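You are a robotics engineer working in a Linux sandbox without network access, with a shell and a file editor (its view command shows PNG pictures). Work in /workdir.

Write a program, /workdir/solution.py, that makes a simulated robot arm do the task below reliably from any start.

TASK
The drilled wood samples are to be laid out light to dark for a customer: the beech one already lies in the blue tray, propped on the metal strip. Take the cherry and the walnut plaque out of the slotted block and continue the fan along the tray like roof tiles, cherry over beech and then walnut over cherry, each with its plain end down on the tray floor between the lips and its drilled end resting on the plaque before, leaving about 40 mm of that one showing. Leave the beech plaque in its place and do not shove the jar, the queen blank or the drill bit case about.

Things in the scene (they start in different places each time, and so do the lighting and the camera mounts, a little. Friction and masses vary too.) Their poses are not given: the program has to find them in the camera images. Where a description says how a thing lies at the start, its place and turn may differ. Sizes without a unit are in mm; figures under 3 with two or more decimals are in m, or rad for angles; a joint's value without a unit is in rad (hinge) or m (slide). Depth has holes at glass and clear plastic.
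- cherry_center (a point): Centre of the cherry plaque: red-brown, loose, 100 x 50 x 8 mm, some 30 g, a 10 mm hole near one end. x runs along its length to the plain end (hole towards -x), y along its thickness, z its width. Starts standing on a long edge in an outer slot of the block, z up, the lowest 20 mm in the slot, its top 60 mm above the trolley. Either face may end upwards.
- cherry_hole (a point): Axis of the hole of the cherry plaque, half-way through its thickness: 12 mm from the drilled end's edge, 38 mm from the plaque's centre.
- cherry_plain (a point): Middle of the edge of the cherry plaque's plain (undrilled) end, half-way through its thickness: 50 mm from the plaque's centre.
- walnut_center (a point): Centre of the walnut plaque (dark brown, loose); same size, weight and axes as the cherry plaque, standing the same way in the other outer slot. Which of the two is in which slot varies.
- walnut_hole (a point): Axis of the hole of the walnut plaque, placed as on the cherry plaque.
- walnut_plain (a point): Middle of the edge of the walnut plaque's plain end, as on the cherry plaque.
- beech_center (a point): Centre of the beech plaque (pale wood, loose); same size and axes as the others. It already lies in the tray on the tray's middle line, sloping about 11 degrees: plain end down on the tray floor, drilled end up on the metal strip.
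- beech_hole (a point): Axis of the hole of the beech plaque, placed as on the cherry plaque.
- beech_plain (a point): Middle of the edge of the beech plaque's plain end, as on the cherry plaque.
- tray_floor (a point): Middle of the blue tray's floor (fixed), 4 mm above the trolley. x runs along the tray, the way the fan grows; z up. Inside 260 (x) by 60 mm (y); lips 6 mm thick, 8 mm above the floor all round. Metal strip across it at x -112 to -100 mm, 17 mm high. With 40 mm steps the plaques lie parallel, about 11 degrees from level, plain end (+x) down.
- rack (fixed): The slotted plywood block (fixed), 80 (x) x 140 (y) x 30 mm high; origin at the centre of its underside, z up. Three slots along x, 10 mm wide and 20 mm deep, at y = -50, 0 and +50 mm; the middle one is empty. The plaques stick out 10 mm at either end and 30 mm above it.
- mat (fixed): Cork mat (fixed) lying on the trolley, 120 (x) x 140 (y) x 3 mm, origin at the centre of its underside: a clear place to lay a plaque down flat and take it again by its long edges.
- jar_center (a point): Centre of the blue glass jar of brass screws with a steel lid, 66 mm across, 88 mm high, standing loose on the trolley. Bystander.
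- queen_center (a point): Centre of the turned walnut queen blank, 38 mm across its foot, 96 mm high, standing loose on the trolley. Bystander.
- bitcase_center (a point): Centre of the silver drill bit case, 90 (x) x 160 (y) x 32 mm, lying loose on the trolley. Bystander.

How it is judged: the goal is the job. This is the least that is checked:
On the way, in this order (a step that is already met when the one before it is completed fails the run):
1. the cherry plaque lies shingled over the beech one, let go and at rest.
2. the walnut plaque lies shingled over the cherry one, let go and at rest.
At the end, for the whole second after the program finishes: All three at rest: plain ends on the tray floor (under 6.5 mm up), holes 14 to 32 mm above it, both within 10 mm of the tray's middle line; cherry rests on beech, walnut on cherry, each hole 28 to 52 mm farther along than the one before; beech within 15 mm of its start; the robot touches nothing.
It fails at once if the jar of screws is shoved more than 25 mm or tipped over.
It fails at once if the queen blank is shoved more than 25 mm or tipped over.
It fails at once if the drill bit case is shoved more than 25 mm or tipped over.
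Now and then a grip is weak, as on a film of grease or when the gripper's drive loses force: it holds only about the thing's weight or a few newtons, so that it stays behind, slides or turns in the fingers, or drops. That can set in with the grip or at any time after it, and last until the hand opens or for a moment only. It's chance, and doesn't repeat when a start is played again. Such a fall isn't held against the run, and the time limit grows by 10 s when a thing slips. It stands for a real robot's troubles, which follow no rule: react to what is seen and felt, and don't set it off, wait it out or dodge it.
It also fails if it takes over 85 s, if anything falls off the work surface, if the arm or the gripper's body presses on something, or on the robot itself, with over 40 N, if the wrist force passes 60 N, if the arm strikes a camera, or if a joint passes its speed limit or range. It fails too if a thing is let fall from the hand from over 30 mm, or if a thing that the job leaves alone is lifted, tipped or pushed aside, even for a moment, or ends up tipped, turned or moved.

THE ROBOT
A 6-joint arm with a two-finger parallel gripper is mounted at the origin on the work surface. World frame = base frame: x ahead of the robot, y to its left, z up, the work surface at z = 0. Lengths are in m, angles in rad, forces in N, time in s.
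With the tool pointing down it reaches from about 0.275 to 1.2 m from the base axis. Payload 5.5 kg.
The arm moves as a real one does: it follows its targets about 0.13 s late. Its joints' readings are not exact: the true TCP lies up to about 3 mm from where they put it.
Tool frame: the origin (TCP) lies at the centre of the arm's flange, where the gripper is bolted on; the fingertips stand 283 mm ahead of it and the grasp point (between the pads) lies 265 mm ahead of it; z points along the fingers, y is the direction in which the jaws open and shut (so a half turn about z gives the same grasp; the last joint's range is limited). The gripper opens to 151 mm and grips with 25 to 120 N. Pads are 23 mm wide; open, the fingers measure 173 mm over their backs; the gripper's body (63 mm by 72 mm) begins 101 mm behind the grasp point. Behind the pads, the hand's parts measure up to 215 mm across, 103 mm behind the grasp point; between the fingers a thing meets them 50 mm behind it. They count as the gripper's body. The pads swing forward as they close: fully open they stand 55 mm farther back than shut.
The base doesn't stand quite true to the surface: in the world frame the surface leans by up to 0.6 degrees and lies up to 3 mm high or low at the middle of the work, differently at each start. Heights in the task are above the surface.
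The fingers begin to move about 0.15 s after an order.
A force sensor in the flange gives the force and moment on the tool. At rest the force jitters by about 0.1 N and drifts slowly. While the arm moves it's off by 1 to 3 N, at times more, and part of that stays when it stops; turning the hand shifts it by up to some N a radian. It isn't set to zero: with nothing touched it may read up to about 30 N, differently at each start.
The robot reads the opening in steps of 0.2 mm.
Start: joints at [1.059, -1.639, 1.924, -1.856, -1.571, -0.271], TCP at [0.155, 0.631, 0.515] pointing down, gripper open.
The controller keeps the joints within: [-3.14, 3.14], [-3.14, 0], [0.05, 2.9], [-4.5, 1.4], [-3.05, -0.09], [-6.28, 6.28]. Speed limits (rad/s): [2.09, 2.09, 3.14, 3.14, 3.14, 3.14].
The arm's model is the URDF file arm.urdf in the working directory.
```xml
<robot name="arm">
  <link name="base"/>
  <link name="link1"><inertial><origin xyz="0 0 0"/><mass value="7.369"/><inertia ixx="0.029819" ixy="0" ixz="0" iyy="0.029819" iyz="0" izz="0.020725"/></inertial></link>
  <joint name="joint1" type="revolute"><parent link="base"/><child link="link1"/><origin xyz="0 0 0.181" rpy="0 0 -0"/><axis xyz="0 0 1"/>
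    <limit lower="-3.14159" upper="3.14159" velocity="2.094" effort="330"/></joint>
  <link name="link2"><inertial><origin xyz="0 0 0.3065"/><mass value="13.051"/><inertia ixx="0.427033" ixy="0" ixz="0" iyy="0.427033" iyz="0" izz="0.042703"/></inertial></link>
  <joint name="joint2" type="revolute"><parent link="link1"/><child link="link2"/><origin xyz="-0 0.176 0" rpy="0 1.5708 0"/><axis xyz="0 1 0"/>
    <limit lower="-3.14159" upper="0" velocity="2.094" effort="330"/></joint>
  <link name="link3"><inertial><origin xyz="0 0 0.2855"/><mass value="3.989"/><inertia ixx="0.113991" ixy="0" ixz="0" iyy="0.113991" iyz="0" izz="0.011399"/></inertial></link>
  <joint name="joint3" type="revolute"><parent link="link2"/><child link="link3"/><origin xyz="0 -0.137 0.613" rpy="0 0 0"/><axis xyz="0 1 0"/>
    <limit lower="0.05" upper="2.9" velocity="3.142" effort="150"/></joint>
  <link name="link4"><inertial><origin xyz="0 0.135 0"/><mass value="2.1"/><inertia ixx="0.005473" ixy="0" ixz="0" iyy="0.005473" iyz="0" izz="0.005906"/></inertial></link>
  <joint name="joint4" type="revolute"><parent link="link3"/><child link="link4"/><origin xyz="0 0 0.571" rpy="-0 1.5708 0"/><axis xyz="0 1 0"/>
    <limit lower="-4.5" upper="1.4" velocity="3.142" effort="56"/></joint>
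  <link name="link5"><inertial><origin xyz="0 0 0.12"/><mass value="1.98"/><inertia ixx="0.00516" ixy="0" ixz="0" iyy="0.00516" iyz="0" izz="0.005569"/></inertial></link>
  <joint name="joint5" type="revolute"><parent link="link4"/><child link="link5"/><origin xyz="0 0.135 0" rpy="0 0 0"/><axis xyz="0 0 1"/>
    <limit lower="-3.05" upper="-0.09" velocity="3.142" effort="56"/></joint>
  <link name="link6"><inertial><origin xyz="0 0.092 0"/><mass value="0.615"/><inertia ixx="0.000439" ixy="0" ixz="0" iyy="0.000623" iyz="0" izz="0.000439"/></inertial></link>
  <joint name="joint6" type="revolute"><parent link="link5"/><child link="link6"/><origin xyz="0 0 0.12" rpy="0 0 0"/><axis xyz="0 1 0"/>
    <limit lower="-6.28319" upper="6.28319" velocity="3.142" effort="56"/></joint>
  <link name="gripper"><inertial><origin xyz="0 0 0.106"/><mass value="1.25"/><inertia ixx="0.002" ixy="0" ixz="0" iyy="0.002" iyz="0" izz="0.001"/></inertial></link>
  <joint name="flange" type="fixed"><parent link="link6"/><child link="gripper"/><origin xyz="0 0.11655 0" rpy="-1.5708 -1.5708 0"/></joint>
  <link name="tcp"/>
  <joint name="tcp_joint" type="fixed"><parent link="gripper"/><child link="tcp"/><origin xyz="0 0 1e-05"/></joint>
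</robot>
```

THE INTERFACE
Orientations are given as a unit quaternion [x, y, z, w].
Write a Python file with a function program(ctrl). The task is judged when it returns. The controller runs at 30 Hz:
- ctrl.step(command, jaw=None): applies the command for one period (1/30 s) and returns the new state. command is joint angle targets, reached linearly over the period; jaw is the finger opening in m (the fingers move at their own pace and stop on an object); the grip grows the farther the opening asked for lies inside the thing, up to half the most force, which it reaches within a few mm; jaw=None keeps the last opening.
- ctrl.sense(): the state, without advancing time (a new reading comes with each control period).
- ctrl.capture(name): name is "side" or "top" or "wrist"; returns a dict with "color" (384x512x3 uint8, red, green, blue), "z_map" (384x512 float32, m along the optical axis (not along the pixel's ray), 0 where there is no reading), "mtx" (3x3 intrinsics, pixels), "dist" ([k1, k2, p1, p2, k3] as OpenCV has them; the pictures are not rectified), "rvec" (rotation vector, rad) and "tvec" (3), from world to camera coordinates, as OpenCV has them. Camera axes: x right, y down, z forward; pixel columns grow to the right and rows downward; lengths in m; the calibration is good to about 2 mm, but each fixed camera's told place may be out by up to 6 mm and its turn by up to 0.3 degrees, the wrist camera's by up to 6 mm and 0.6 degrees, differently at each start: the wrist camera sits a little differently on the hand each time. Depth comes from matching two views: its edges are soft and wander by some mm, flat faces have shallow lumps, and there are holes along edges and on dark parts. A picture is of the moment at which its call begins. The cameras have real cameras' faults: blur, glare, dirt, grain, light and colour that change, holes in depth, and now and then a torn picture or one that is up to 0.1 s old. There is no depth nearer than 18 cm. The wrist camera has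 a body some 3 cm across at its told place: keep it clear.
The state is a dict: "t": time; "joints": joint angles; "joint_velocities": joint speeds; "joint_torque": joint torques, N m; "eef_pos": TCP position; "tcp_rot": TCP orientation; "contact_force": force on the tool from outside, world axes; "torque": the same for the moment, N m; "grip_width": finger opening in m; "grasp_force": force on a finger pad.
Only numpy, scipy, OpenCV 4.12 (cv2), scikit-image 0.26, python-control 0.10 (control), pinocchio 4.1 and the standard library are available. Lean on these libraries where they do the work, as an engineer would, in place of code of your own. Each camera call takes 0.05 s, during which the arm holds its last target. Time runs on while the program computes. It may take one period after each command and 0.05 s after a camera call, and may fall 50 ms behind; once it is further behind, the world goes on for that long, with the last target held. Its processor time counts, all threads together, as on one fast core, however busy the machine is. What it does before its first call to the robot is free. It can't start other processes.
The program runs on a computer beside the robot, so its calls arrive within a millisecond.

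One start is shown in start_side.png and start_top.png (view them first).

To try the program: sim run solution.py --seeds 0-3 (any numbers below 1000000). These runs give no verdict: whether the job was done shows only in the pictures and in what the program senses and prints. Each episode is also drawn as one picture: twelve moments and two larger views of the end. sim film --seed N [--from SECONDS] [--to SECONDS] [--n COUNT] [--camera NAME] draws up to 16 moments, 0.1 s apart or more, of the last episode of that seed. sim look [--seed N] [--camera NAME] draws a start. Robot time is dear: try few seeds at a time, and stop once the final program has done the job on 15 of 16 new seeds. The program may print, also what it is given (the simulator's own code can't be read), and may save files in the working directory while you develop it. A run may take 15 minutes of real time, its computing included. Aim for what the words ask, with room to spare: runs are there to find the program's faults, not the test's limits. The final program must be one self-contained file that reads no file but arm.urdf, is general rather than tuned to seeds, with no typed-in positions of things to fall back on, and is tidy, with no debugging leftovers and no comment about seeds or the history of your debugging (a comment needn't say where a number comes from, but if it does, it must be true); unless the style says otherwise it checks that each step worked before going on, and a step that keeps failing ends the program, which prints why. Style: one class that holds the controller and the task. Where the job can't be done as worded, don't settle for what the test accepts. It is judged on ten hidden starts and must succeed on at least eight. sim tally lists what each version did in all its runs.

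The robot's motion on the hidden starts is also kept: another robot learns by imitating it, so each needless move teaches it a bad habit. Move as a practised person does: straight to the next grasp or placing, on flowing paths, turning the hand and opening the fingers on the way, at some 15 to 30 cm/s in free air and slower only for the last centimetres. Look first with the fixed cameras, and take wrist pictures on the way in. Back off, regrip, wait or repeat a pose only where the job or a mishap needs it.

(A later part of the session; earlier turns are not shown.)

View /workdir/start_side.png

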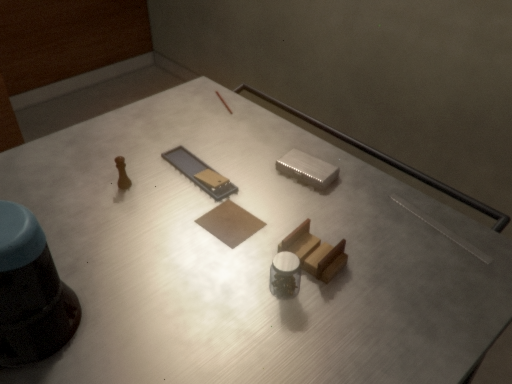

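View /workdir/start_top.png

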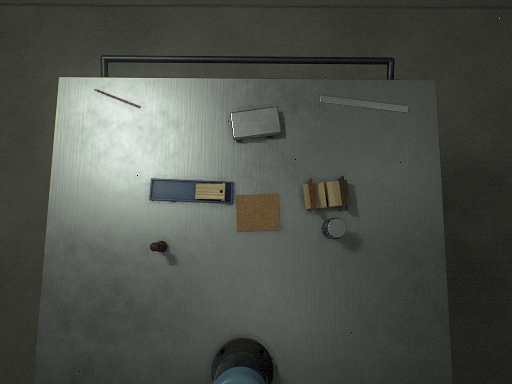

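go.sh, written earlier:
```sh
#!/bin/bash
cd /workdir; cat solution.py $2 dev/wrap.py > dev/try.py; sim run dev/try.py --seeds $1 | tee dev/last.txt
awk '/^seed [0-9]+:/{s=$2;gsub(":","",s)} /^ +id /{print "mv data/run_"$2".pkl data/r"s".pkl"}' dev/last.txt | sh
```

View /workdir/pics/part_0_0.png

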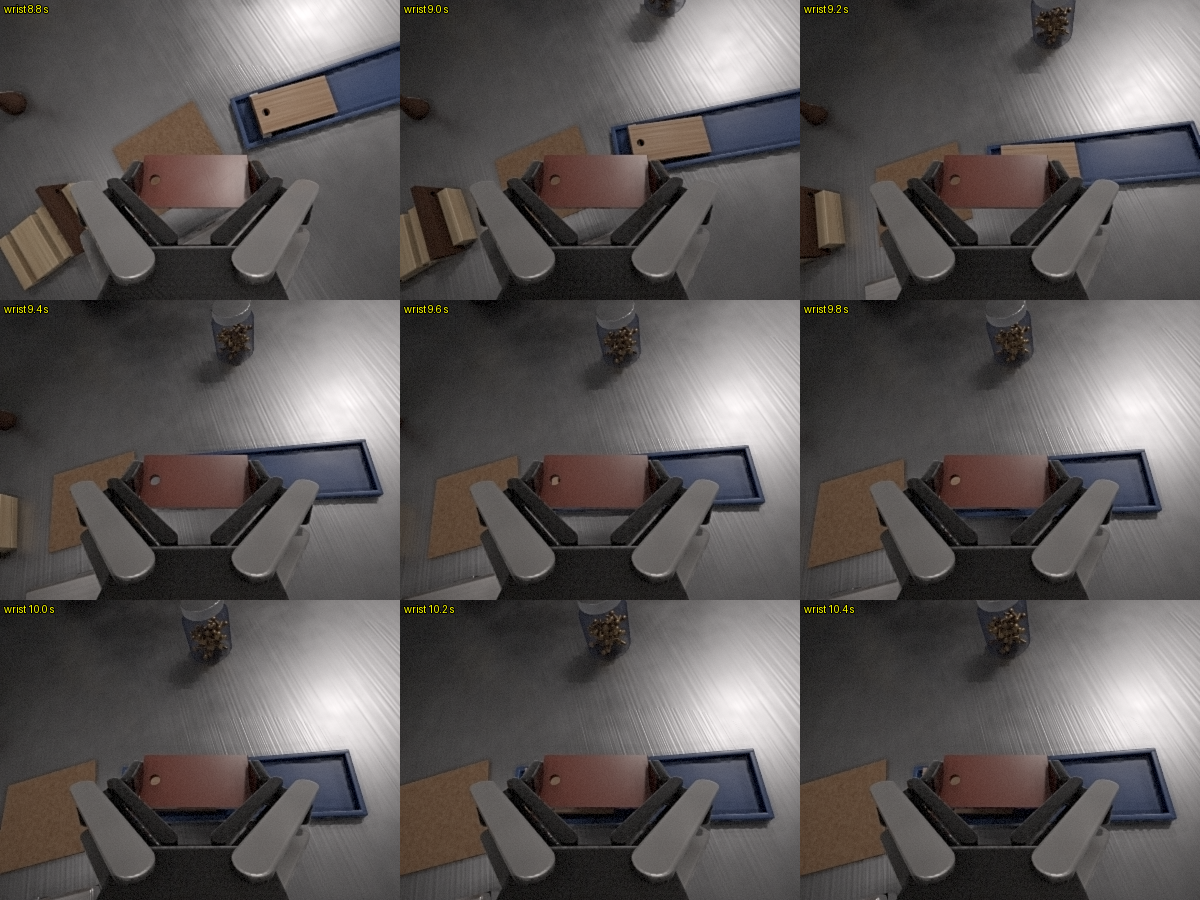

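```bash
cd /workdir; export OMP_NUM_THREADS=1 OPENBLAS_NUM_THREADS=1; PYTHONPATH=dev python - <<'E'
from ed import Ed
r=Ed()
r.between("    def measure_tray","    def in_tray",'''    def measure_tray(self, view):
        """Correct the map from what the hand and the plaques leave in sight of the tray."""
        tray = fitted = self.fixed["tray"]
        points = self.cloud(view, tray, TRAY + [0.03, 0.03, 0.024], 2)
        for pose in self.plaques.values():
            if pose is not None:
                points = points[box_distance(points, pose, PLAQUE) > 0.006]
        if len(points) < 400:
            return False
        for blur in (0.004, 0.0015):
            fitted = self.fit_relief(points, fitted, bare_tray_relief, TRAY, blur)
        local = to_local(fitted, points)
        on_lips = np.abs(np.abs(local[:, 1]) - TRAY[1] + LIP / 2) < LIP / 3
        on_lips &= np.abs(local[:, 0]) < TRAY[0]
        if on_lips.sum() < 30 or abs(np.median(local[on_lips, 2]) - 2 * TRAY[2]) > 0.003:
            return False
        self.shift_map(fitted[:3, 3] - tray[:3, 3])
        self.fixed["tray"] = fitted
        return True

''')
r("self.measure_tray(view, UNDER[name])","self.measure_tray(view)")
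r("""        # Coming in from the side away from the camera keeps the tray in its sight.
        aside = -unit(goal[:3, 0] * [1, 1, 0])
""","")
r("(0.035 * UP, 0.09 * UP + 0.035 * aside)","(0.025 * UP, 0.09 * UP)")
r("SQUEEZE = 0.008","SQUEEZE = 0.012")
r("""abs(self.state["grip_width"] - self.held.width) < SQUEEZE / 2""","""-0.7 * SQUEEZE < self.state["grip_width"] - self.held.width < 0.003""")
r("""        self.plaques = {"beech": beech,""","""        along = self.fixed["tray"][:3, 0]
        beech[:3, 3] += along * (along @ (self.fit_plaque(top, beech) - beech)[:3, 3])
        self.plaques = {"beech": beech,""")
r.save()
s=open('dev/wrap.py').read()
s=s.replace("pickle.dump((c.tr,c.shots,ev,r.fixed)","sh=[(n,st,{**x,'color':cv2.imencode('.png',x['color'])[1],'z_map':cv2.imencode('.png',np.clip(x['z_map']*2e4,0,65535).astype(np.uint16))[1]}) for n,st,x in c.shots[:70]]\n        pickle.dump((c.tr,sh,ev,r.fixed)")
s=s.replace("        def take_aim(","        def measure_tray(s,v):\n            ok=super().measure_tray(v);ev.append((len(c.shots)-1,v.pose.copy(),s.fixed['tray'].copy(),'tray'));return ok\n        def take_aim(")
s=s.replace("else s.hole_votes","else {k:round(float(x),2) for k,x in s.hole_votes.items()}")
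open('dev/wrap.py','w').write(s)
E
cat >> dev/off.py <<'E'
def load(seed):
    tr,sh,ev,fx=pickle.load(open(f'data/r{seed}.pkl','rb'))
    for n,st,x in sh:x['color']=cv2.imdecode(x['color'],-1);x['z_map']=(cv2.imdecode(x['z_map'],-1)/2e4).astype(np.float32)
    return tr,sh,ev,fx
E
cat > dev/show.py <<'E'
from off import *
tr,sh,ev,fx=load(sys.argv[1]);f=Fake(sh[0][1],{});r=Shingler(f);T=[]
idx=[int(a) for a in sys.argv[2:]] or [i for i,s in enumerate(sh) if s[0]=='wrist'][1:13]
for i in idx:
    n,f.state,x=sh[i];f.shots[n]=[x];v=r.look(n);im=big(v,2)
    for k,pose,p,g in ev:
        if k==i:
            v.pose=pose
            if isinstance(g,str):draw(r,v,im,raised(p,.006),TRAY,2,(0,255,255));draw(r,v,im,raised(p,.008),TRAY-[.006,.006,.002],2,(0,255,255))
            elif p is not None:draw(r,v,im,p,PLAQUE,2)
            else:draw(r,v,im,g,PLAQUE,2,(0,0,255))
    im=im[200:620,230:930].copy() if len(sys.argv)==2 else im
    cv2.putText(im,'%d %.2f'%(i,f.state['t']),(5,20),0,.7,(255,255,0),2);T.append(im)
k=3 if len(sys.argv)==2 else 2
while len(T)%k:T.append(T[0]*0)
cv2.imwrite('m.png',np.vstack([np.hstack(T[i:i+k]) for i in range(0,len(T),k)]))
E
cat > dev/t5.py <<'E'
from off import *
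for s in range(12):
    d=pickle.load(open(f'data/s{s}.pkl','rb'));r=Shingler(Fake(d['state'],d));r.survey();print(r.in_tray('beech',HOLE_X)*1000,end=' ')
E
python dev/t5.py; dev/go.sh 0; python dev/show.py 0
```

View /workdir/m.png

```text
[-101.58   -0.     20.72] [-98.35   0.    20.72] [-98.63   0.    20.72] [-98.57   0.    20.72] [-100.37   -0.     20.72] [-100.12    0.     20.72] [-99.76  -0.    20.72] [-97.23  -0.    20.72] [-98.94  -0.    20.72] [-98.55  -0.    20.72] [-100.19    0.     20.72] [-100.71   -0.     20.72] seed 0: ran (23.8 s, 0.33 s of it while the program computed)
  peaks (forces smoothed over 0.04 s; joint_speed as a share of its limit): {'wrist_N': 17.95, 'joint_speed': 0.41}
  printed:
     0.46 follow [-84.7   0.  -45. ] [ 609.2 -300.6   26.8] F 0.0 w 110.4
     4.54 aim [-5.6 -3.8  1.5  0.9 -0.3  0.2] False held None {'cherry': 0.9, 'walnut': 0.0}
     4.83 aim [-5.3 -3.9  1.5  0.3 -0.6  0.2] True held None {'cherry': 1.62, 'walnut': 0.0}
     6.71 follow [-14.2 -12.3  45. ] [621.2 161.9  24.8] F 70.5 w 97.7
     9.36 aim [ 2.1  0.5 -1.6 -0.3 -0.6  0.3] False held [-0.1  0.3  1.  -0.3  0.8  0.2] 
     9.64 aim [ 2.   0.5 -1.  -0.2 -0.3  0.3] True held [-0.1  0.7  0.9 -0.3  0.4  0.1] 
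     11.19 follow [-84.7   0.  -45. ] [ 596.1 -203.8   27.2] F 0.0 w 108.9
    the cherry plaque lies on the beech one
       plain [25.6 -0.6  4.8] hole [-60.5  -2.4  23.1] under [-100.1   -0.    20.7]
     13.74 aim [-2.4 -1.   0.8  0.3 -0.4  0.3] False held None {'cherry': 1.62, 'walnut': 0.71}
     14.03 aim [-2.1 -0.9  1.   0.5 -0.3  0.3] True held None {'cherry': 1.62, 'walnut': 1.63}
     15.94 follow [-14.2 -12.3  45. ] [630.3 200.2  24.7] F 70.3 w 97.7
     18.46 aim [ 1.8  0.8 -1.  -0.1 -0.1 -0.4] False held [-0.5  0.4  0.7  0.   0.1 -0. ] 
     18.74 aim [ 0.8  0.9 -0.4 -0.1 -0.4 -0.8] True held [-0.6  0.6  0.6  0.2  0.4 -0.2] 
     20.32 follow [-15.1 -12.3  44.6] [662.3 199.5 100.8] F 0.0 w 108.9
    the walnut plaque lies on the cherry one
       plain [66.6 -1.9  4.6] hole [-19.5  -1.6  22.6] under [-60.4  -3.   23.1]
     end 22.3 cam [[ 5.4  5.3  5.3  5.2  5.3]
     [-2.1 -2.  -2.  -2.2 -1.9]
     [ 1.4  2.4  2.2  2.1  1.7]] [4. 4. 4. 4. 4.] map [-5.2 -2.5  0.9]
    id 516024
seed 0 drawn, picture: /workdir/pics/film_15_0.png
1 run
```

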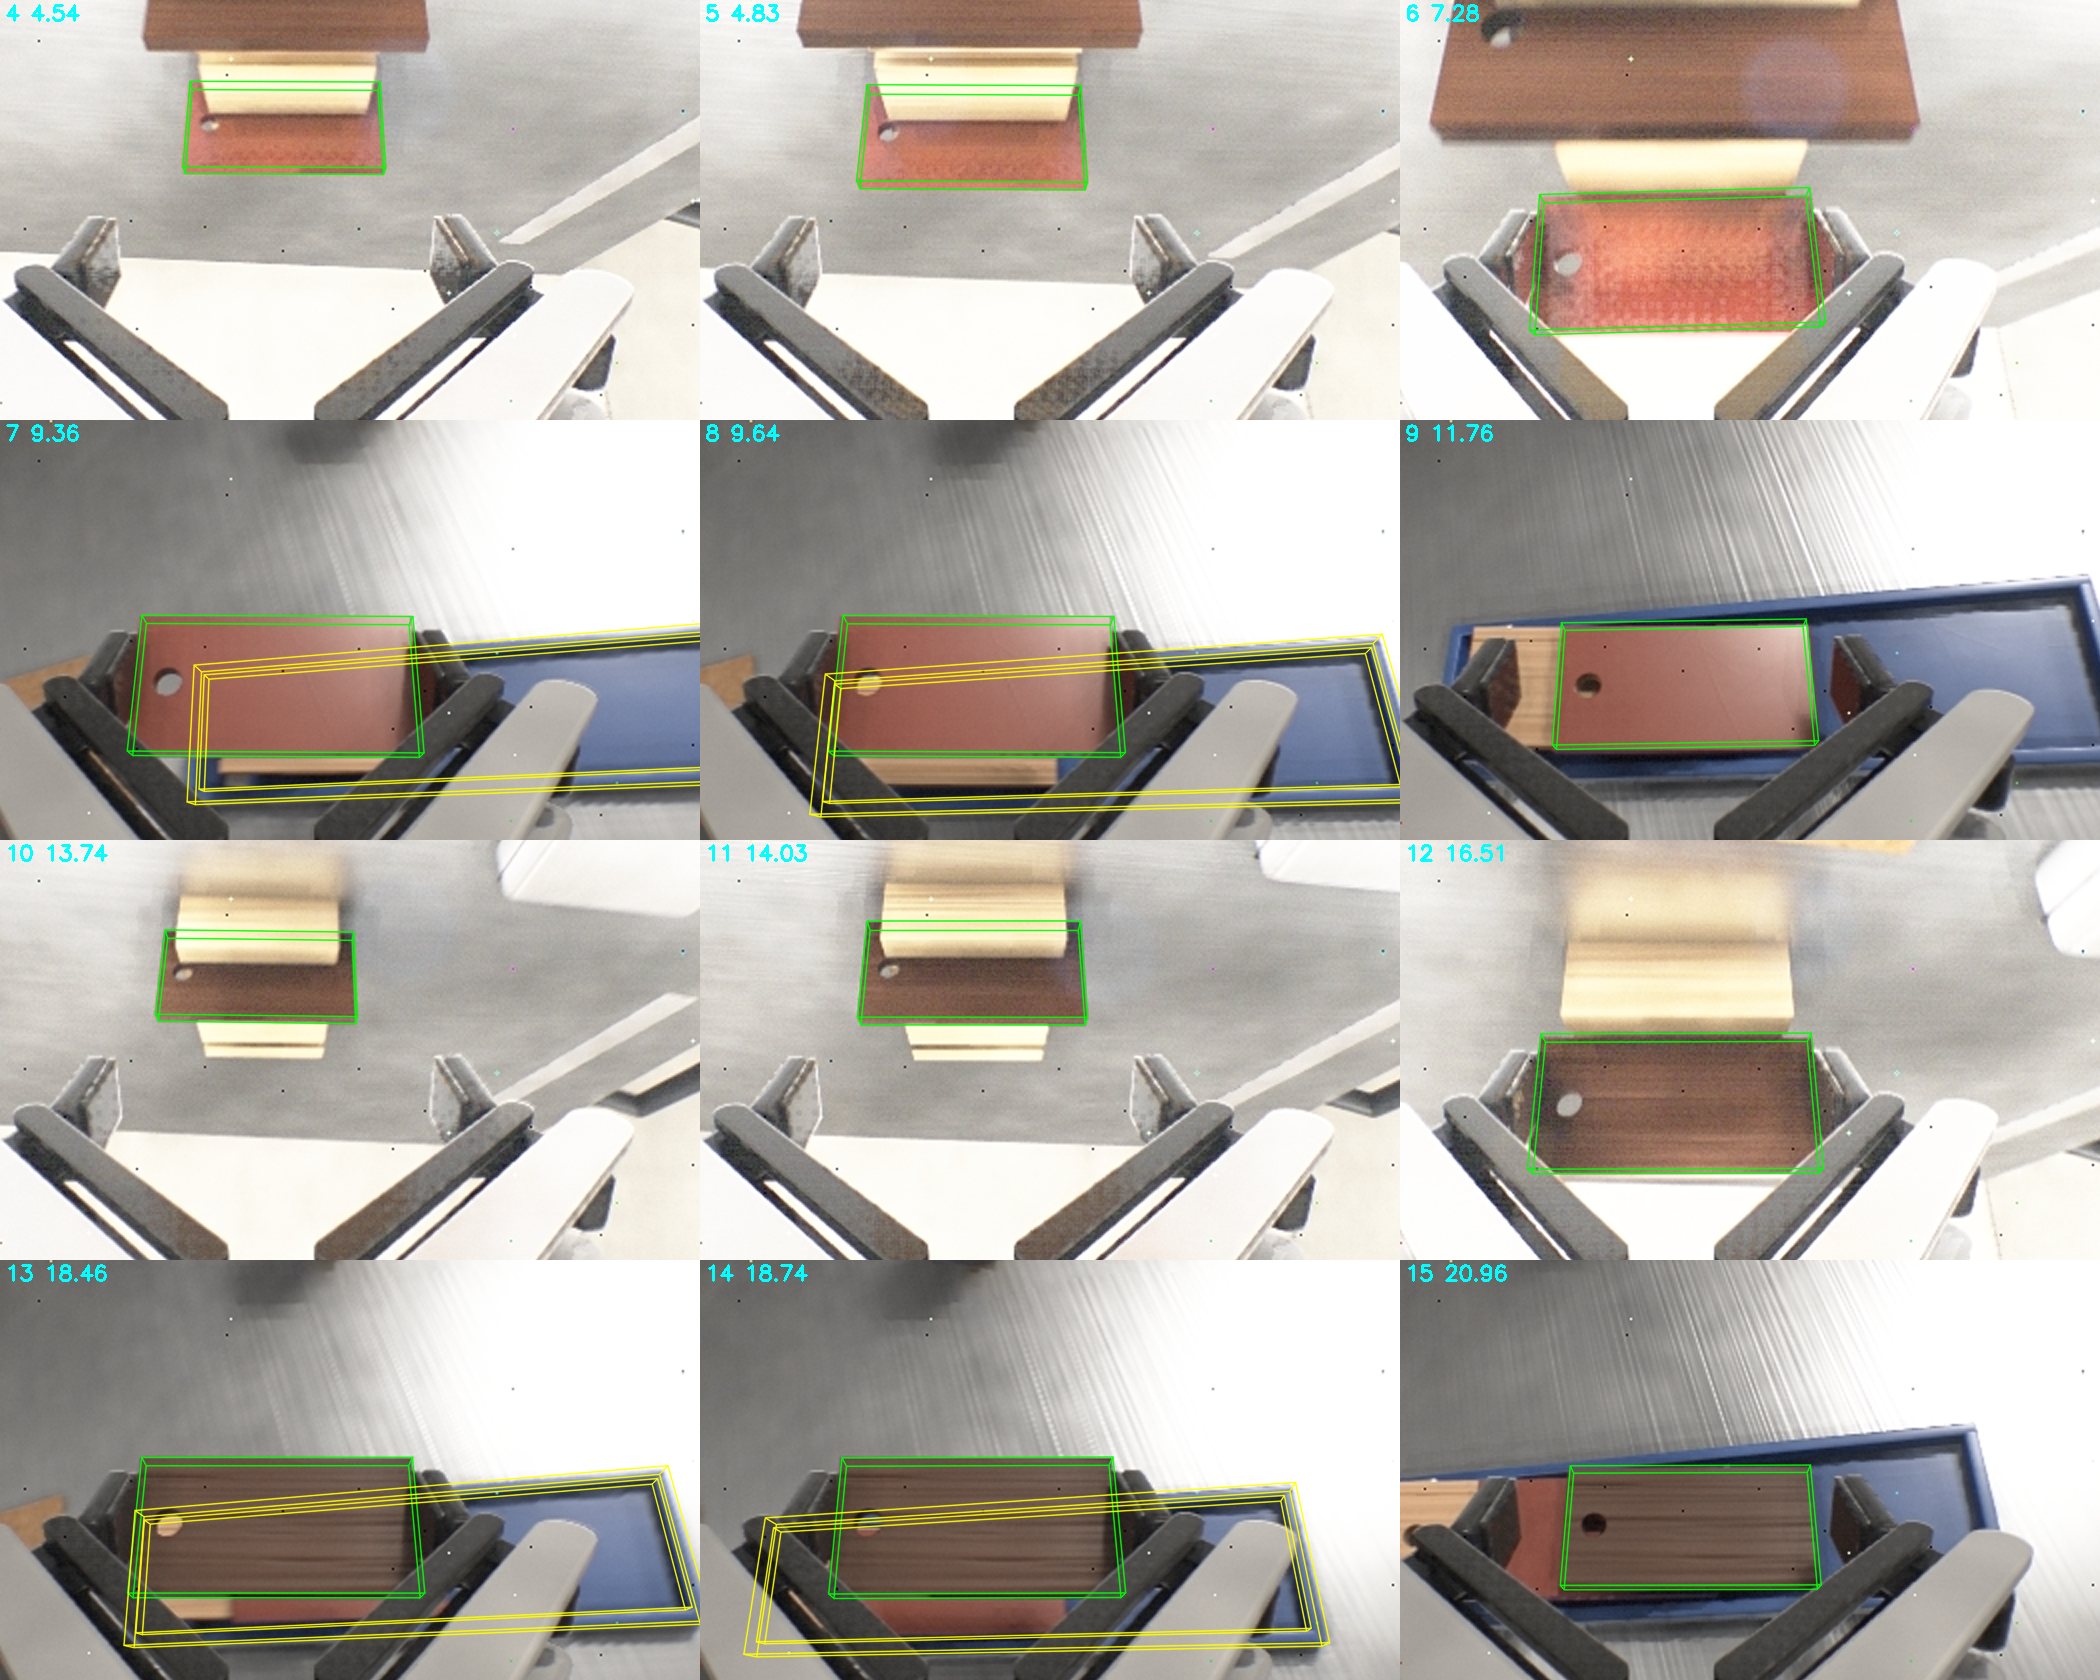

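```bash
cd /workdir; cat > dev/plot.py <<'E'
from off import *
import matplotlib;matplotlib.use('Agg');import matplotlib.pyplot as plt
tr,sh,ev,fx=pickle.load(open(f'data/r{sys.argv[1]}.pkl','rb'))
t=np.array([x[2]['t'] for x in tr]);P=np.array([x[2]['eef_pos'] for x in tr]);R=Rotation.from_quat([x[2]['tcp_rot'] for x in tr]);G=P+R.as_matrix()[:,:,2]*.265
f,a=plt.subplots(5,1,figsize=(18,14),sharex=True)
for p in(P,G):a[0].plot(t[1:],np.linalg.norm(np.diff(p,axis=0),axis=1)/np.diff(t))
for s in sh:a[0].axvline(s[1]['t'],c='k',lw=.5)
a[1].plot(t,G[:,2]);a[2].plot(t,[x[2]['contact_force'] for x in tr]);a[3].plot(t,[x[2]['grip_width']*1000 for x in tr],t,[x[2]['grasp_force'] for x in tr]);a[4].plot(t,[x[2]['joints'] for x in tr])
for x in a:x.grid()
if len(sys.argv)>2:a[0].set_xlim(float(sys.argv[2]),float(sys.argv[3]))
plt.tight_layout();plt.savefig('m2.png',dpi=90)
E
python dev/plot.py 0
```

View /workdir/m2.png

View /workdir/pics/film_15_0.png

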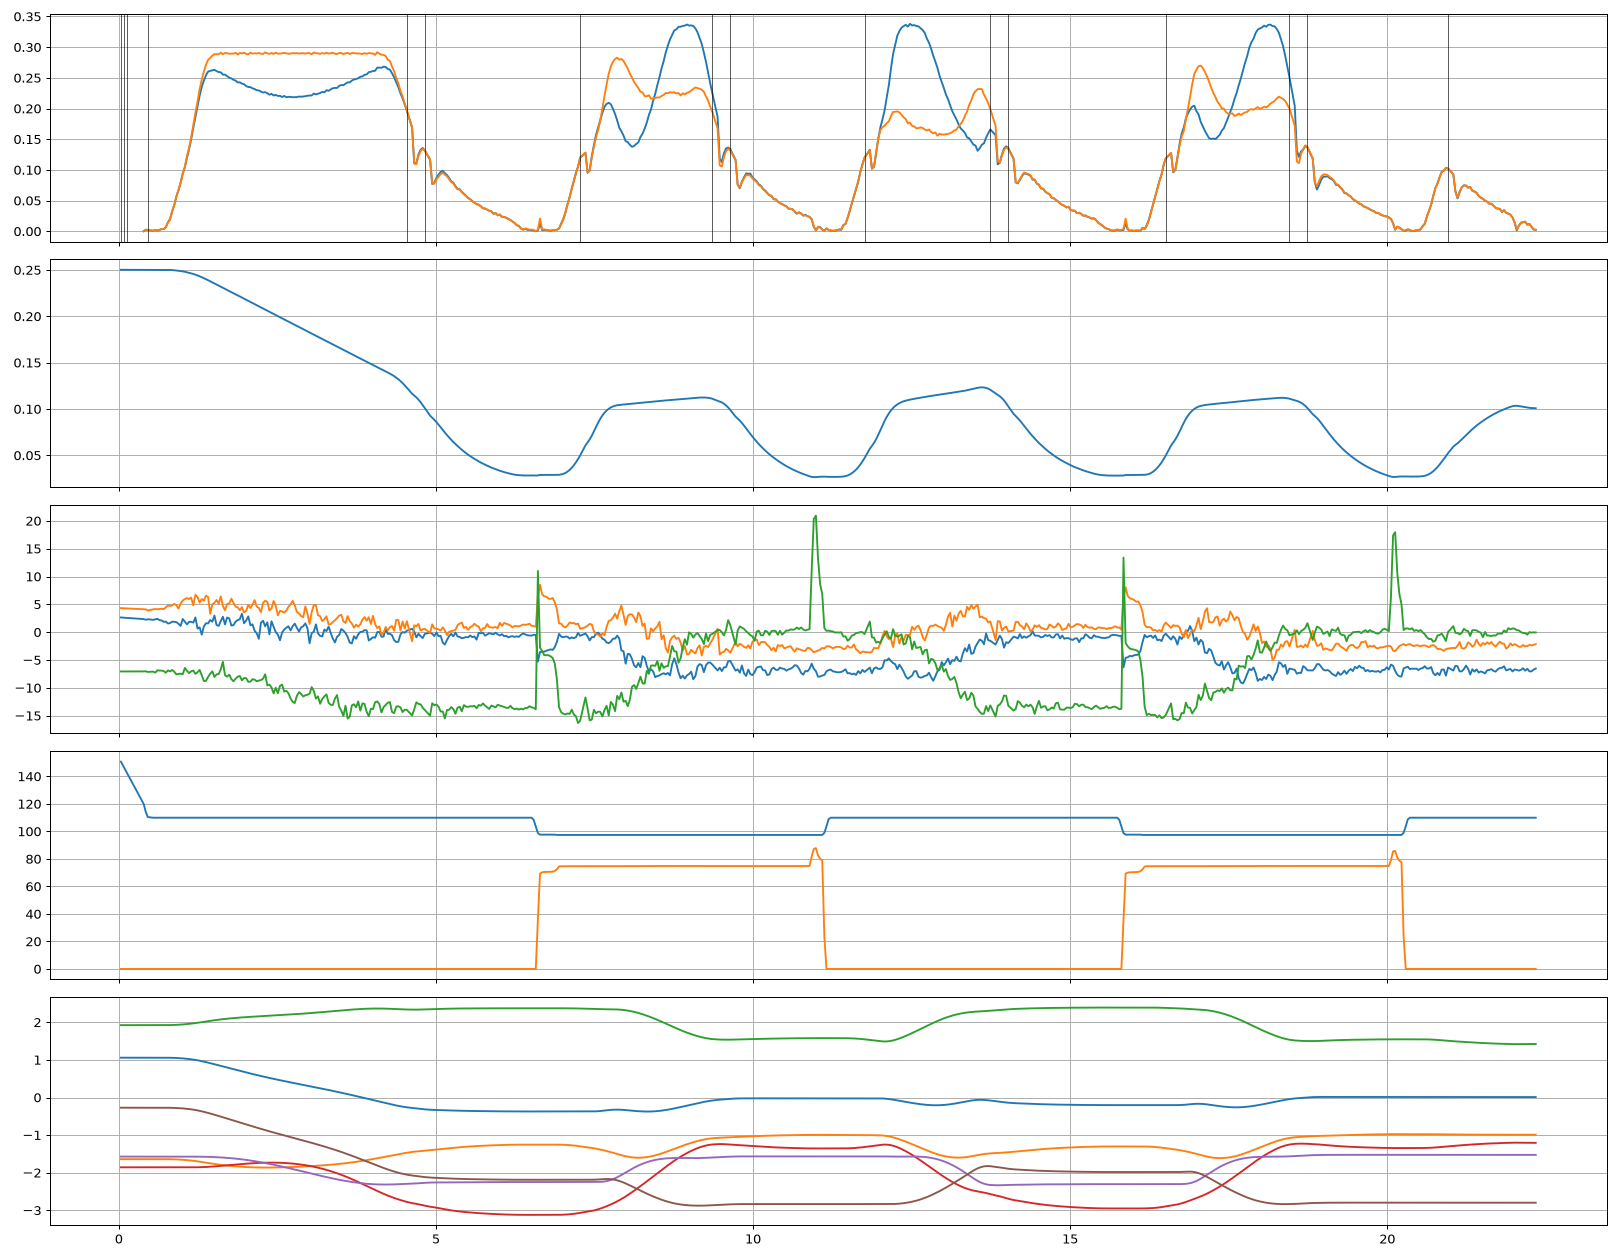

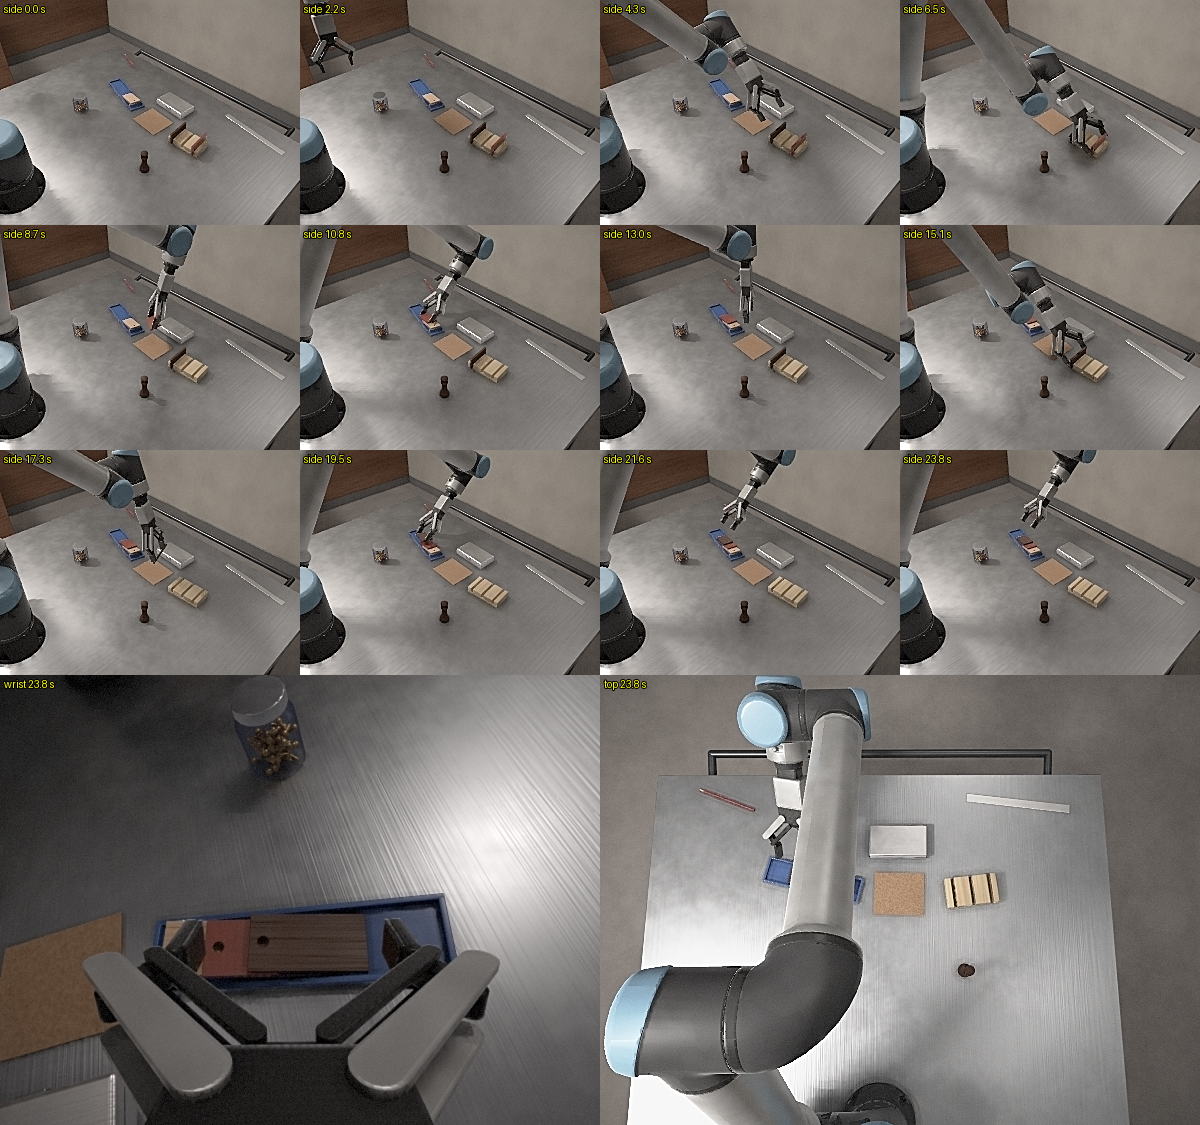

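```bash
cd /workdir; export OMP_NUM_THREADS=1 OPENBLAS_NUM_THREADS=1; PYTHONPATH=dev python - <<'E'
from ed import Ed
r=Ed()
r("ATTEMPTS = 5","MOST_TROUBLES = 8")
r("SQUEEZE = 0.012\n","SQUEEZE = 0.012             # opening asked for, inside a thing's width\nGIVE = 0.0026               # by which the pads then close past that width\nFIRM_GRIP = 25.0\n")
r("((0.001, 0.0), (-0.0018, 0.6), (-0.0035, 1.5))","((0.0005, 0.0), (-0.002, 0.6), (-0.0038, 1.5))")
r.between("        self.plaques = {}    ","    # ---------------------------------------------------------------- arm",'''        self.plaques = {}                   # last known pose of each
        self.hole_votes = {}                # evidence that the hole is at that pose's -x end
        self.untouched = set(UNDER)         # plaques that stand where the map has them
        self.lost = set()                   # plaques that are not at their last known pose
        self.held = None                    # name, grip width and pose in the hand
        self.unchecked = None               # a plaque let go and not yet looked at

''')
r("""            if pose is not None:
                pose[:3, 3] += shift
""","""            pose[:3, 3] += shift
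""")
r("""        for pose in self.plaques.values():
            if pose is not None:
                points = points[box_distance(points, pose, PLAQUE) > 0.006]
""","""        for name in self.plaques.keys() - self.lost:
            points = points[box_distance(points, self.plaques[name], PLAQUE) > 0.006]
""")
r("if self.plaques[name] is None or self.plaques[UNDER[name]] is None:","if name in self.lost:")
r("if pose is not None and name != skip]","if name not in self.lost and name != skip]")
r.between("    @staticmethod\n    def laying_pose","    def choose_grip",'''    @staticmethod
    def laying_pose(target, grip, width):
        """The hand pose that holds a plaque, and the fingertips too, just above a target."""
        pose = target @ grip
        back = width / 2 + 2 * FINGER[1]
        tips = grid([-FINGER[0], FINGER[0]], [-back, back], [tip_ahead(width - GIVE)])
        beyond = to_world(target, PLAQUE_OUTLINE)[:, 2].min() - to_world(pose, tips)[:, 2].min()
        return raised(pose, RELEASE_GAP + max(beyond, 0))

''')
r("if shut[0] < 0.001:","if shut[0] < 0.0005:")
r("fits = things > 0.001 and","fits = things >= 0.0005 and")
r.between("    def plan_route","    # ---------------------------------------------------------------- moving",'''    def plan_route(self, goal, leave, arrive, gently=True):
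        """A rounded, timed path to goal that clears everything.

        leave and arrive each hold two offsets, a near and a far one, from the start and the goal;
        they shape the two ends, and the hand turns between them.
        """
        start = self.hand_pose(self.joints)
        outline = hand_outline(max(self.jaw, self.state["grip_width"]))
        if self.held:
            outline = np.vstack([outline, to_world(self.held.pose, PLAQUE_OUTLINE)])

        def poses_at(distances):
            progress = np.clip((distances - done[40]) / (done[180] - done[40]), 0, 1)
            poses = self.turning_path(start, goal, (1 - np.cos(np.pi * progress)) / 2)
            poses[:, :3, 3] = interpolate.make_interp_spline(done, path, 1)(distances)
            return poses

        for extra in (0, 0.015, 0.03, 0.05, 0.08, 0.12):
            out, back = start[:3, 3] + leave[1] + UP * extra, goal[:3, 3] + arrive[1] + UP * extra
            along = (back - out) * min(0.4, 0.16 / (np.linalg.norm(back - out) + 1e-6))
            corners = np.array([start[:3, 3], start[:3, 3] + leave[0], out, out + along,
                                back - along, back, goal[:3, 3] + arrive[0], goal[:3, 3]])
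            spline = interpolate.BSpline(np.r_[0, 0, np.linspace(0, 1, 7), 1, 1], corners, 2)
            path = spline(np.linspace(0, 1, 241))
            steps = np.linalg.norm(np.diff(path, axis=0), axis=1) + 1e-6
            done = np.r_[0, np.cumsum(steps)]
            if done[-1] < 2 * END_ZONE:
                break
            things, bystanders = self.room(poses_at(np.linspace(END_ZONE, done[-1] - END_ZONE, 24)), outline)
            if things > 0.012 and bystanders > 0.016:
                break

        poses, left = poses_at(done), done[-1] - done[1:]
        bend = np.linalg.norm(np.gradient(np.diff(path, axis=0) / steps[:, None], axis=0), axis=1) / steps
        landing = np.minimum(0.015 + 2.3 * left, 0.04 + 1.3 * left) if gently else 0.06 + 3.5 * left
        speed = np.minimum(SPEED, np.min([0.05 + 3.5 * done[1:], np.sqrt(1.2 / (bend + 1e-6)), landing], 0))
        flange = np.linalg.norm(np.diff(path - PIVOT * poses[:, :3, 2], axis=0), axis=1)
        turned = np.linalg.norm(np.diff(poses[:, :3, :3], axis=0), axis=(1, 2)) / np.sqrt(2)
        times = np.r_[0, np.cumsum(np.max([steps / speed, flange / SPEED, turned / TURN_RATE], 0))]
        window = np.hanning(13)
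        ticks = np.interp(np.arange(-0.13, times[-1] + 0.2, PERIOD), times, done)
        ticks = np.clip(ndimage.convolve1d(ticks, window / window.sum(), mode="nearest"), 0, done[-1])
        return SimpleNamespace(poses=poses_at(ticks), done=ticks, left=done[-1] - ticks, goal=goal)

''')
r("FIRST_LOOK, LOOK","END_ZONE = 0.055            # way from either end of a route in which things may be near\nFIRST_LOOK, LOOK")
i=r.t.index("    def move_to(")
r.t=r.t[:i]+'''    def move_to(self, goal):
        route = self.plan_route(goal, self.departure(), np.zeros((2, 3)), gently=False)
        self.follow(route, self.check_laid)

    def close_on(self, width):
        """Grip, drawing back by as much as the pads swing forward while they squeeze."""
        hand = self.hand_pose(self.joints)
        for opening in width + np.array([0.005, 0.002, 0.0005, -0.0005, -0.0015, -GIVE, -SQUEEZE]):
            self.jaw = opening
            swing = tip_ahead(np.clip(opening, width - GIVE, width)) - tip_ahead(width)
            self.command(self.solve_joints(hand @ make_pose(-UP * swing), self.joints))

    # ---------------------------------------------------------------- the job

    def pick(self, name):
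        choice = self.choose_grip(name, self.tile_pose(name)) or self.choose_grip(name, None)
        if choice is None:
            self.lost.add(name)
            raise RuntimeError(f"the hand has no room to grip the {name} plaque")
        self.plaques[name], grip = choice

        def on_leaving():
            self.check_laid()
            self.jaw = grip.width + SLACK

        def aim(view):
            if abs(view.opening - self.jaw) < 0.001:
                self.calibrate_wrist_camera(view)
            seen = self.measure_plaque(view, self.poses_around(self.plaques[name], 0.015))
            if seen is None:
                self.lost.add(name)
                return None
            if name in self.untouched:
                self.shift_map(seen[:3, 3] - self.plaques[name][:3, 3])
            if self.note_plaque(name, seen, view):
                raise RuntimeError(f"the hole of the {name} plaque is at its other end")
            return seen @ grip.pose

        hand, goal = self.hand_pose(self.joints), self.plaques[name] @ grip.pose
        way_in = np.outer([0.27, 1], way_out(goal))
        above = (hand - goal)[:3, 3] @ way_in[1]
        if within(hand, make_pose(way_in[1] * above) @ goal, 0.03, 12) and self.jaw > grip.width:
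            self.jaw = grip.width + SLACK
            self.follow(self.plan_route(goal, np.zeros((2, 3)), 0.8 * above * way_in), None, aim)
        else:
            self.follow(self.plan_route(goal, self.departure(), 0.11 * way_in), on_leaving, aim)

        self.close_on(grip.width)
        self.untouched.discard(name)
        self.lost.add(name)
        in_hand = np.linalg.inv(self.hand_pose(self.joints)) @ self.plaques[name]
        self.held = SimpleNamespace(name=name, width=grip.width, pose=in_hand)
        if not self.wait(0.5, lambda: self.gripping() and self.state["grasp_force"] > FIRM_GRIP):
            self.let_go()
            raise RuntimeError(f"the grip on the {name} plaque is not firm")

    def note_plaque(self, name, pose, view):
        """Record where a picture shows a plaque. True if its hole proves to be at the other end."""
        self.lost.discard(name)
        self.hole_votes[name] += self.hole_evidence(view, pose)
        turned = self.hole_votes[name] < 0
        self.plaques[name] = pose @ END_OVER if turned else pose
        self.hole_votes[name] = abs(self.hole_votes[name])
        return turned

    def place(self, due):
        """Carry the held plaque to the tray or, if it cannot be laid there as it is, to the mat."""
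        name, planned = self.held.name, self.held.pose
        goal = self.tray_goal()
        to_tray = name == due and self.margin_at(goal, self.held.width, 0.002) is not None
        if not to_tray:
            goal = self.parking_goal()

        def check_hold(view):
            seen = self.measure_held(view)
            if not within(self.held.pose, planned, 0.006, 6):
                raise RuntimeError(f"the {name} plaque has moved in the fingers")
            return seen

        def aim(view):
            return self.tray_goal() if check_hold(view) and self.measure_tray(view) else None

        lowest = to_world(self.hand_pose(self.joints) @ planned, PLAQUE_OUTLINE)[:, 2].min()
        way_up = np.outer([0.3, 1], UP)
        route = self.plan_route(goal, np.clip(0.085 - lowest, 0, 0.075) * way_up, 0.09 * way_up)
        self.follow(route, lambda: check_hold(self.look()), aim if to_tray else None)

        self.plaques[name] = raised(self.hand_pose(self.joints) @ self.held.pose, -0.003)
        self.let_go()
        if not to_tray:
            self.withdraw()
            raise RuntimeError(f"the {name} plaque had to be set down, to be taken again")
        self.plaques[name] = self.tile_pose(name)
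        self.lost.discard(name)
        self.unchecked = name

    def let_go(self):
        self.jaw, self.held = self.held.width + SLACK, None
        if not self.wait(1.0, lambda: self.state["grip_width"] > self.jaw - SLACK / 2):
            raise RuntimeError("the fingers do not open")

    def check_laid(self):
        """Look at the plaque that was last let go; stop and look again if it seems amiss."""
        name, self.unchecked = self.unchecked, None
        if name is None:
            return
        guesses = self.poses_around(self.plaques[name], 0.009)
        for attempt in range(4):
            if attempt == 2:
                self.brake()
            view = self.look()
            if attempt == 3:
                self.measure_tray(view)
            seen = self.measure_plaque(view, guesses)
            if seen is not None:
                self.plaques[name] = seen
                if self.shingled(name):
                    print(f"the {name} plaque lies on the {UNDER[name]} one")
                    return
        self.lost.add(name)
        raise RuntimeError(f"the {name} plaque does not lie as it should")

    def withdraw(self):
        hand = self.hand_pose(self.joints)
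        self.move_to(make_pose(way_out(hand) * 0.09) @ hand)

    # ---------------------------------------------------------------- mishaps

    def loose_points(self, view):
        """The largest heap of brown points that the map does not explain."""
        level = SimpleNamespace(**vars(view))
        level.pose = raised(self.levelled(level), self.map_shift[2])
        points = self.cloud(level, stride=1 if np.median(view.depth) > 0.8 else 2)
        height, reach = points[:, 2] - self.map_shift[2], np.hypot(points[:, 0], points[:, 1])
        points = points[(height > 0.004) & (height < 0.11) & (reach > 0.25) & (reach < 1.2)]
        if len(points) == 0:
            return points
        red, _, blue = self.tint(level, points)
        things, bystanders = self.distances(points)
        x, y, z = np.abs(to_local(view.hand, points) - UP * (tip_ahead(view.opening) - 0.1)).T
        on_hand = (x < 0.03) & (y < 0.11) & (z < 0.106) & ((y > view.opening / 2 - 0.002) | (z < 0.05))
        points = points[(red - blue > 0.04) & (things > 0.0045) & (bystanders > 0.005) & ~on_hand]
        if len(points) == 0:
            return points
        cells = np.floor((points[:, :2] - points[:, :2].min(0)) / 0.006).astype(int)
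        taken = np.zeros(cells.max(0) + 1, bool)
        taken[tuple(cells.T)] = True
        heaps = ndimage.label(taken)[0][tuple(cells.T)]
        points = points[heaps == np.bincount(heaps).argmax()]
        return to_world(view.pose, to_local(level.pose, points))

    def rough_pose(self, view, points):
        """Pose of a plaque from the flat patch, a face or a long edge, that most points lie on."""
        triples = points[np.random.default_rng(0).integers(len(points), size=(120, 3))]
        normals = unit(np.cross(triples[:, 1] - triples[:, 0], triples[:, 2] - triples[:, 0]) + 1e-12)
        on_plane = np.abs(points @ normals.T - np.sum(normals * triples[:, 0], 1)) < 0.0015
        patch = points[on_plane[:, on_plane.sum(0).argmax()]]
        middle = patch.mean(0)
        axes = np.linalg.svd(patch - middle, full_matrices=False)[2]
        box = cv2.boxPoints(cv2.minAreaRect(((patch - middle) @ axes[:2].T).astype(np.float32))) @ axes[:2]
        short, long = sorted((box[1] - box[0], box[2] - box[1]), key=np.linalg.norm)
        normal, along = axes[2] * np.sign(axes[2] @ (view.pose[:3, 3] - middle)), unit(long)
        middle = middle + box.mean(0)
        if np.linalg.norm(short) < 0.016:
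            return make_pose(middle - normal * PLAQUE[2], np.c_[along, np.cross(normal, along), normal])
        return make_pose(middle - normal * PLAQUE[1], np.c_[along, normal, np.cross(along, normal)])

    def sight(self, name, trust_rough=False):
        """Look for a lost plaque with the wrist camera. Returns where it may be, if not found."""
        view = self.look()
        if np.linalg.norm((view.hand - self.fixed["tray"])[:2, 3]) < 0.22 and self.measure_tray(view):
            for other in self.plaques.keys() - self.lost - self.untouched:
                seen = self.measure_plaque(view, self.poses_around(self.plaques[other], 0.009))
                if seen is not None and self.plaque_scores(view, seen[None])[0] > 0.45:
                    self.plaques[other] = seen
        points = self.loose_points(view)
        if len(points) < 60:
            return None
        rough = self.rough_pose(view, points)
        seen = self.measure_plaque(view, np.vstack([self.plaques[name][None], self.poses_around(rough, 0.018)]))
        if seen is None and not trust_rough:
            return rough[:3, 3]
        pose = rough if seen is None else seen
        if not within(pose, self.plaques[name], 0.02, 20):
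            self.hole_votes[name] = 0.0
        self.untouched.discard(name)
        level = self.levelled(SimpleNamespace(**vars(view))) @ np.linalg.inv(view.pose)
        self.shift_map(UP * (pose[2, 3] - to_world(level, pose[:3, 3])[2] - self.map_shift[2]))
        self.note_plaque(name, pose, view)
        return None

    def spot_from_above(self):
        view = self.look("top")
        view.pose = make_pose(self.map_shift) @ self.top_pose
        points = self.loose_points(view)
        return points.mean(0) if len(points) > 70 else None

    def search(self, name):
        """Find a lost plaque: from where the hand is if it can, else from right above it."""
        place = self.sight(name)
        if name not in self.lost:
            return
        above = self.spot_from_above()
        place = place if above is None else above
        for share in (0.45, 1.0):
            if place is None:
                self.move_to(self.turning_path(self.hand_pose(self.joints), self.home, np.array([share]))[0])
                place = self.spot_from_above()
        if place is None:
            raise RuntimeError(f"no camera shows the {name} plaque")
        rotation = hand_rotation([hand_angles(self.hand_pose(self.joints))[0], 0, 0])
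        self.move_to(make_pose(place + 0.12 * UP - 0.03 * rotation[:, 0], rotation))
        for trust_rough in (False, True):
            self.sight(name, trust_rough)
            if name not in self.lost:
                return
        raise RuntimeError(f"the wrist camera does not show the {name} plaque")

    def recover(self):
        """Stop, and open the hand if it has lost its plaque."""
        self.brake()
        if self.held and not self.gripping():
            self.let_go()
            self.wait(0.3)

    def run(self):
        self.jaw = 2 * PLAQUE[0] + SLACK
        self.command(self.joints)
        self.survey()
        self.wait(1.0, lambda: abs(self.state["grip_width"] - self.jaw) < 0.0005)
        self.calibrate_wrist_camera(self.look())
        troubles = 0
        while True:
            due = next((name for name in UNDER if not self.shingled(name)), None)
            try:
                if self.held:
                    self.place(due)
                elif due is None:
                    return self.withdraw()
                elif due in self.lost:
                    self.search(due)
                else:
                    self.pick(due)
            except RuntimeError as trouble:
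                self.recover()
                troubles += 1
                if troubles > MOST_TROUBLES:
                    raise
                print(f"{self.state['t']:.1f} s: {trouble}")


def program(ctrl):
    try:
        Shingler(ctrl).run()
    except RuntimeError as trouble:
        print(f"giving up: {trouble}")
'''
r("def margin_at(self, pose, width, way_in, lift=0.0, skip=None):","def margin_at(self, pose, width, lift=0.0, skip=None):")
r("for way in (way_in, UP)","for way in (way_out(pose), UP)")
r("self.margin_at(pick, grip.width, way_out(pick), skip=name)","self.margin_at(pick, grip.width, skip=name)")
r("self.margin_at(place, grip.width, way_out(place), 0.003, name)","self.margin_at(place, grip.width, 0.002, name)")
r("self.margin_at(goal, self.held.width, way_out(goal), 0.003)","self.margin_at(goal, self.held.width, 0.002)")
r("TIME_LIMIT = 85.0\n","")
r.save()
E
dev/go.sh 1,6 || true
```

```text
seed 1: ran (33.84 s, 0.38 s of it while the program computed)
  peaks (forces smoothed over 0.04 s; joint_speed as a share of its limit): {'wrist_N': 12.36, 'joint_speed': 0.39}
  printed:
     0.48 follow [-94.   0. -45.] [ 563.2 -332.4   26.8] F 0.0 w 110.0
     4.57 aim [  4.9 -10.6   0.4   0.2  -0.2   0.6] False held None {'cherry': 0.71, 'walnut': 0.0}
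     4.82 aim [  5.  -10.8   0.1   0.1  -0.3   0.6] True held None {'cherry': 1.45, 'walnut': 0.0}
     6.60 follow [ 12.9 -12.3  45. ] [548.1 271.4  26.5] F 42.4 w 98.6
     9.92 aim [ 0.8  0.1 -4.2 -0.2  0.4 -0.8] False held [ 0.2  0.6  0.8 -0.1 -0.4  0. ] 
     10.20 aim [ 0.  -0.3 -4.  -0.1  0.2 -1.2] True held [ 0.   0.8  0.7  0.1 -0.3 -0.2] 
     11.82 follow [ 86.   0. -45.] [ 574.3 -250.5   22.8] F 0.0 w 108.6
    the cherry plaque lies on the beech one
       plain [26.2 -1.2  4.7] hole [-60.   -1.5  22.8] under [-99.6  -1.6  20.7]
     15.80 aim [-3.2  2.7  2.5 -0.4  0.6  0.6] False held None {'cherry': 1.45, 'walnut': 0.8}
     16.08 aim [-2.8  2.6  2.5 -0.6  0.7  0.5] True held None {'cherry': 1.45, 'walnut': 1.48}
     17.83 follow [86.6  0.  45. ] [547.3 -62.3  10.6] F 41.2 w 98.6
     22.22 follow [86.6 -0.  45. ] [549.5 -28.   94.6] F 0.0 w 108.6
    23.5 s: the walnut plaque had to be set down, to be taken again
     23.48 follow [86.4 -0.5 -0.2] [548.7 -53.5   3. ] F 0.0 w 110.0
     24.83 aim [ 0.6  1.5  0.6  0.2  0.7 -0.2] False held None {'cherry': 1.45, 'walnut': 1.82}
     25.12 aim [ 0.2  1.9  0.6 -0.4  0.6 -0.2] True held None {'cherry': 1.45, 'walnut': 2.74}
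     26.83 follow [-168.    12.3   -0. ] [544.1 313.2  17.2] F 25.2 w 99.2
     29.18 aim [ 2.4 -2.   0.8 -0.  -0.2 -0.1] False held [ 0.4  0.   0.5  0.1 -0.2 -0. ] 
     29.47 aim [ 2.1 -1.5  0.5 -0.1  0.2  0.7] True held [ 0.   0.1  0.5  0.1 -0.   1. ] 
     31.08 follow [-167.3   12.4   -0.2] [544.2 321.3 107.4] F 0.0 w 108.9
    the walnut plaque lies on the cherry one
       plain [67.6  1.4  3.9] hole [-18.8  -0.6  20.6] under [-60.   -1.8  22.8]
     end 32.4 cam [[4.2 4.1 4.  4.1 4.2 4.1 4.1]
     [3.5 3.5 3.4 3.5 3.5 3.6 3.5]
     [1.9 2.8 3.  2.1 2.1 2.  2.3]] [4. 4. 4. 4. 4. 4. 4.] map [ 4.1 -9.6 -1.3]
    id 292922
seed 6: ran (23.39 s, 0.36 s of it while the program computed)
  peaks (forces smoothed over 0.04 s; joint_speed as a share of its limit): {'wrist_N': 11.37, 'joint_speed': 0.43}
  printed:
     0.47 follow [-94.3   0.  -38. ] [ 543.7 -332.    25.9] F 0.0 w 110.2
     4.55 aim [ 1.2 -1.   0.8  0.3 -0.3 -1.4] False held None {'cherry': 0.73, 'walnut': 0.0}
     4.83 aim [ 1.2 -0.8  0.7  0.4 -0.  -1.4] True held None {'cherry': 1.33, 'walnut': 0.0}
     6.55 follow [ -2.9 -12.3  52. ] [575.7 137.4  27.9] F 44.3 w 98.6
     9.43 aim [ 1.2 -3.1 -2.9 -0.1  0.5 -0.6] False held [-0.1  5.6  0.4 -0.2 -0.5 -0. ] 
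     9.68 aim [ 0.7 -2.7 -2.8  0.   0.6 -1.1] True held [-0.1  5.3  0.5  0.1 -0.6 -0.1] 
     11.27 follow [-94.3   0.  -55. ] [ 553.1 -233.4   26.1] F 0.0 w 108.9
    the cherry plaque lies on the beech one
       plain [22.9 -2.2  5.7] hole [-63.2  -1.   23.8] under [-98.5  -1.5  20.7]
     14.18 aim [-2.2 -2.4  3.6 -0.2 -0.  -1.2] False held None {'cherry': 1.33, 'walnut': 0.58}
     14.43 aim [-2.2 -2.5  2.6  0.1  0.2 -1.1] True held None {'cherry': 1.33, 'walnut': 1.03}
     16.22 follow [ -3.8 -12.3  35. ] [578.6 171.6  25.4] F 45.1 w 98.6
     18.87 aim [ 2.5  2.4 -2.2 -0.1  0.2  0.3] False held [-0.9  0.2  0.1 -0.5 -0.1  0.6] 
     19.12 aim [ 2.1  2.8 -2.   0.   0.6  0.2] True held [-0.9 -0.   0.1 -0.4 -0.5  0.5] 
     20.70 follow [ -3.5 -12.3  35.6] [608.9 181.  109.6] F 0.0 w 108.9
    the walnut plaque lies on the cherry one
       plain [64.1 -0.9  4.4] hole [-22.   -2.5  22.9] under [-63.2  -1.4  23.8]
     end 21.9 cam [[ 1.7  1.9  1.9  1.7  1.7]
     [-2.4 -2.4 -2.5 -2.3 -2.5]
     [ 7.1  7.1  6.8  7.2  7.6]] [4. 4. 4. 4. 4.] map [ 2.4  1.5 -1.8]
    id 650473
seed 1 drawn, picture: /workdir/pics/film_17_1.png
seed 6 drawn, picture: /workdir/pics/film_17_6.png
2 run
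```

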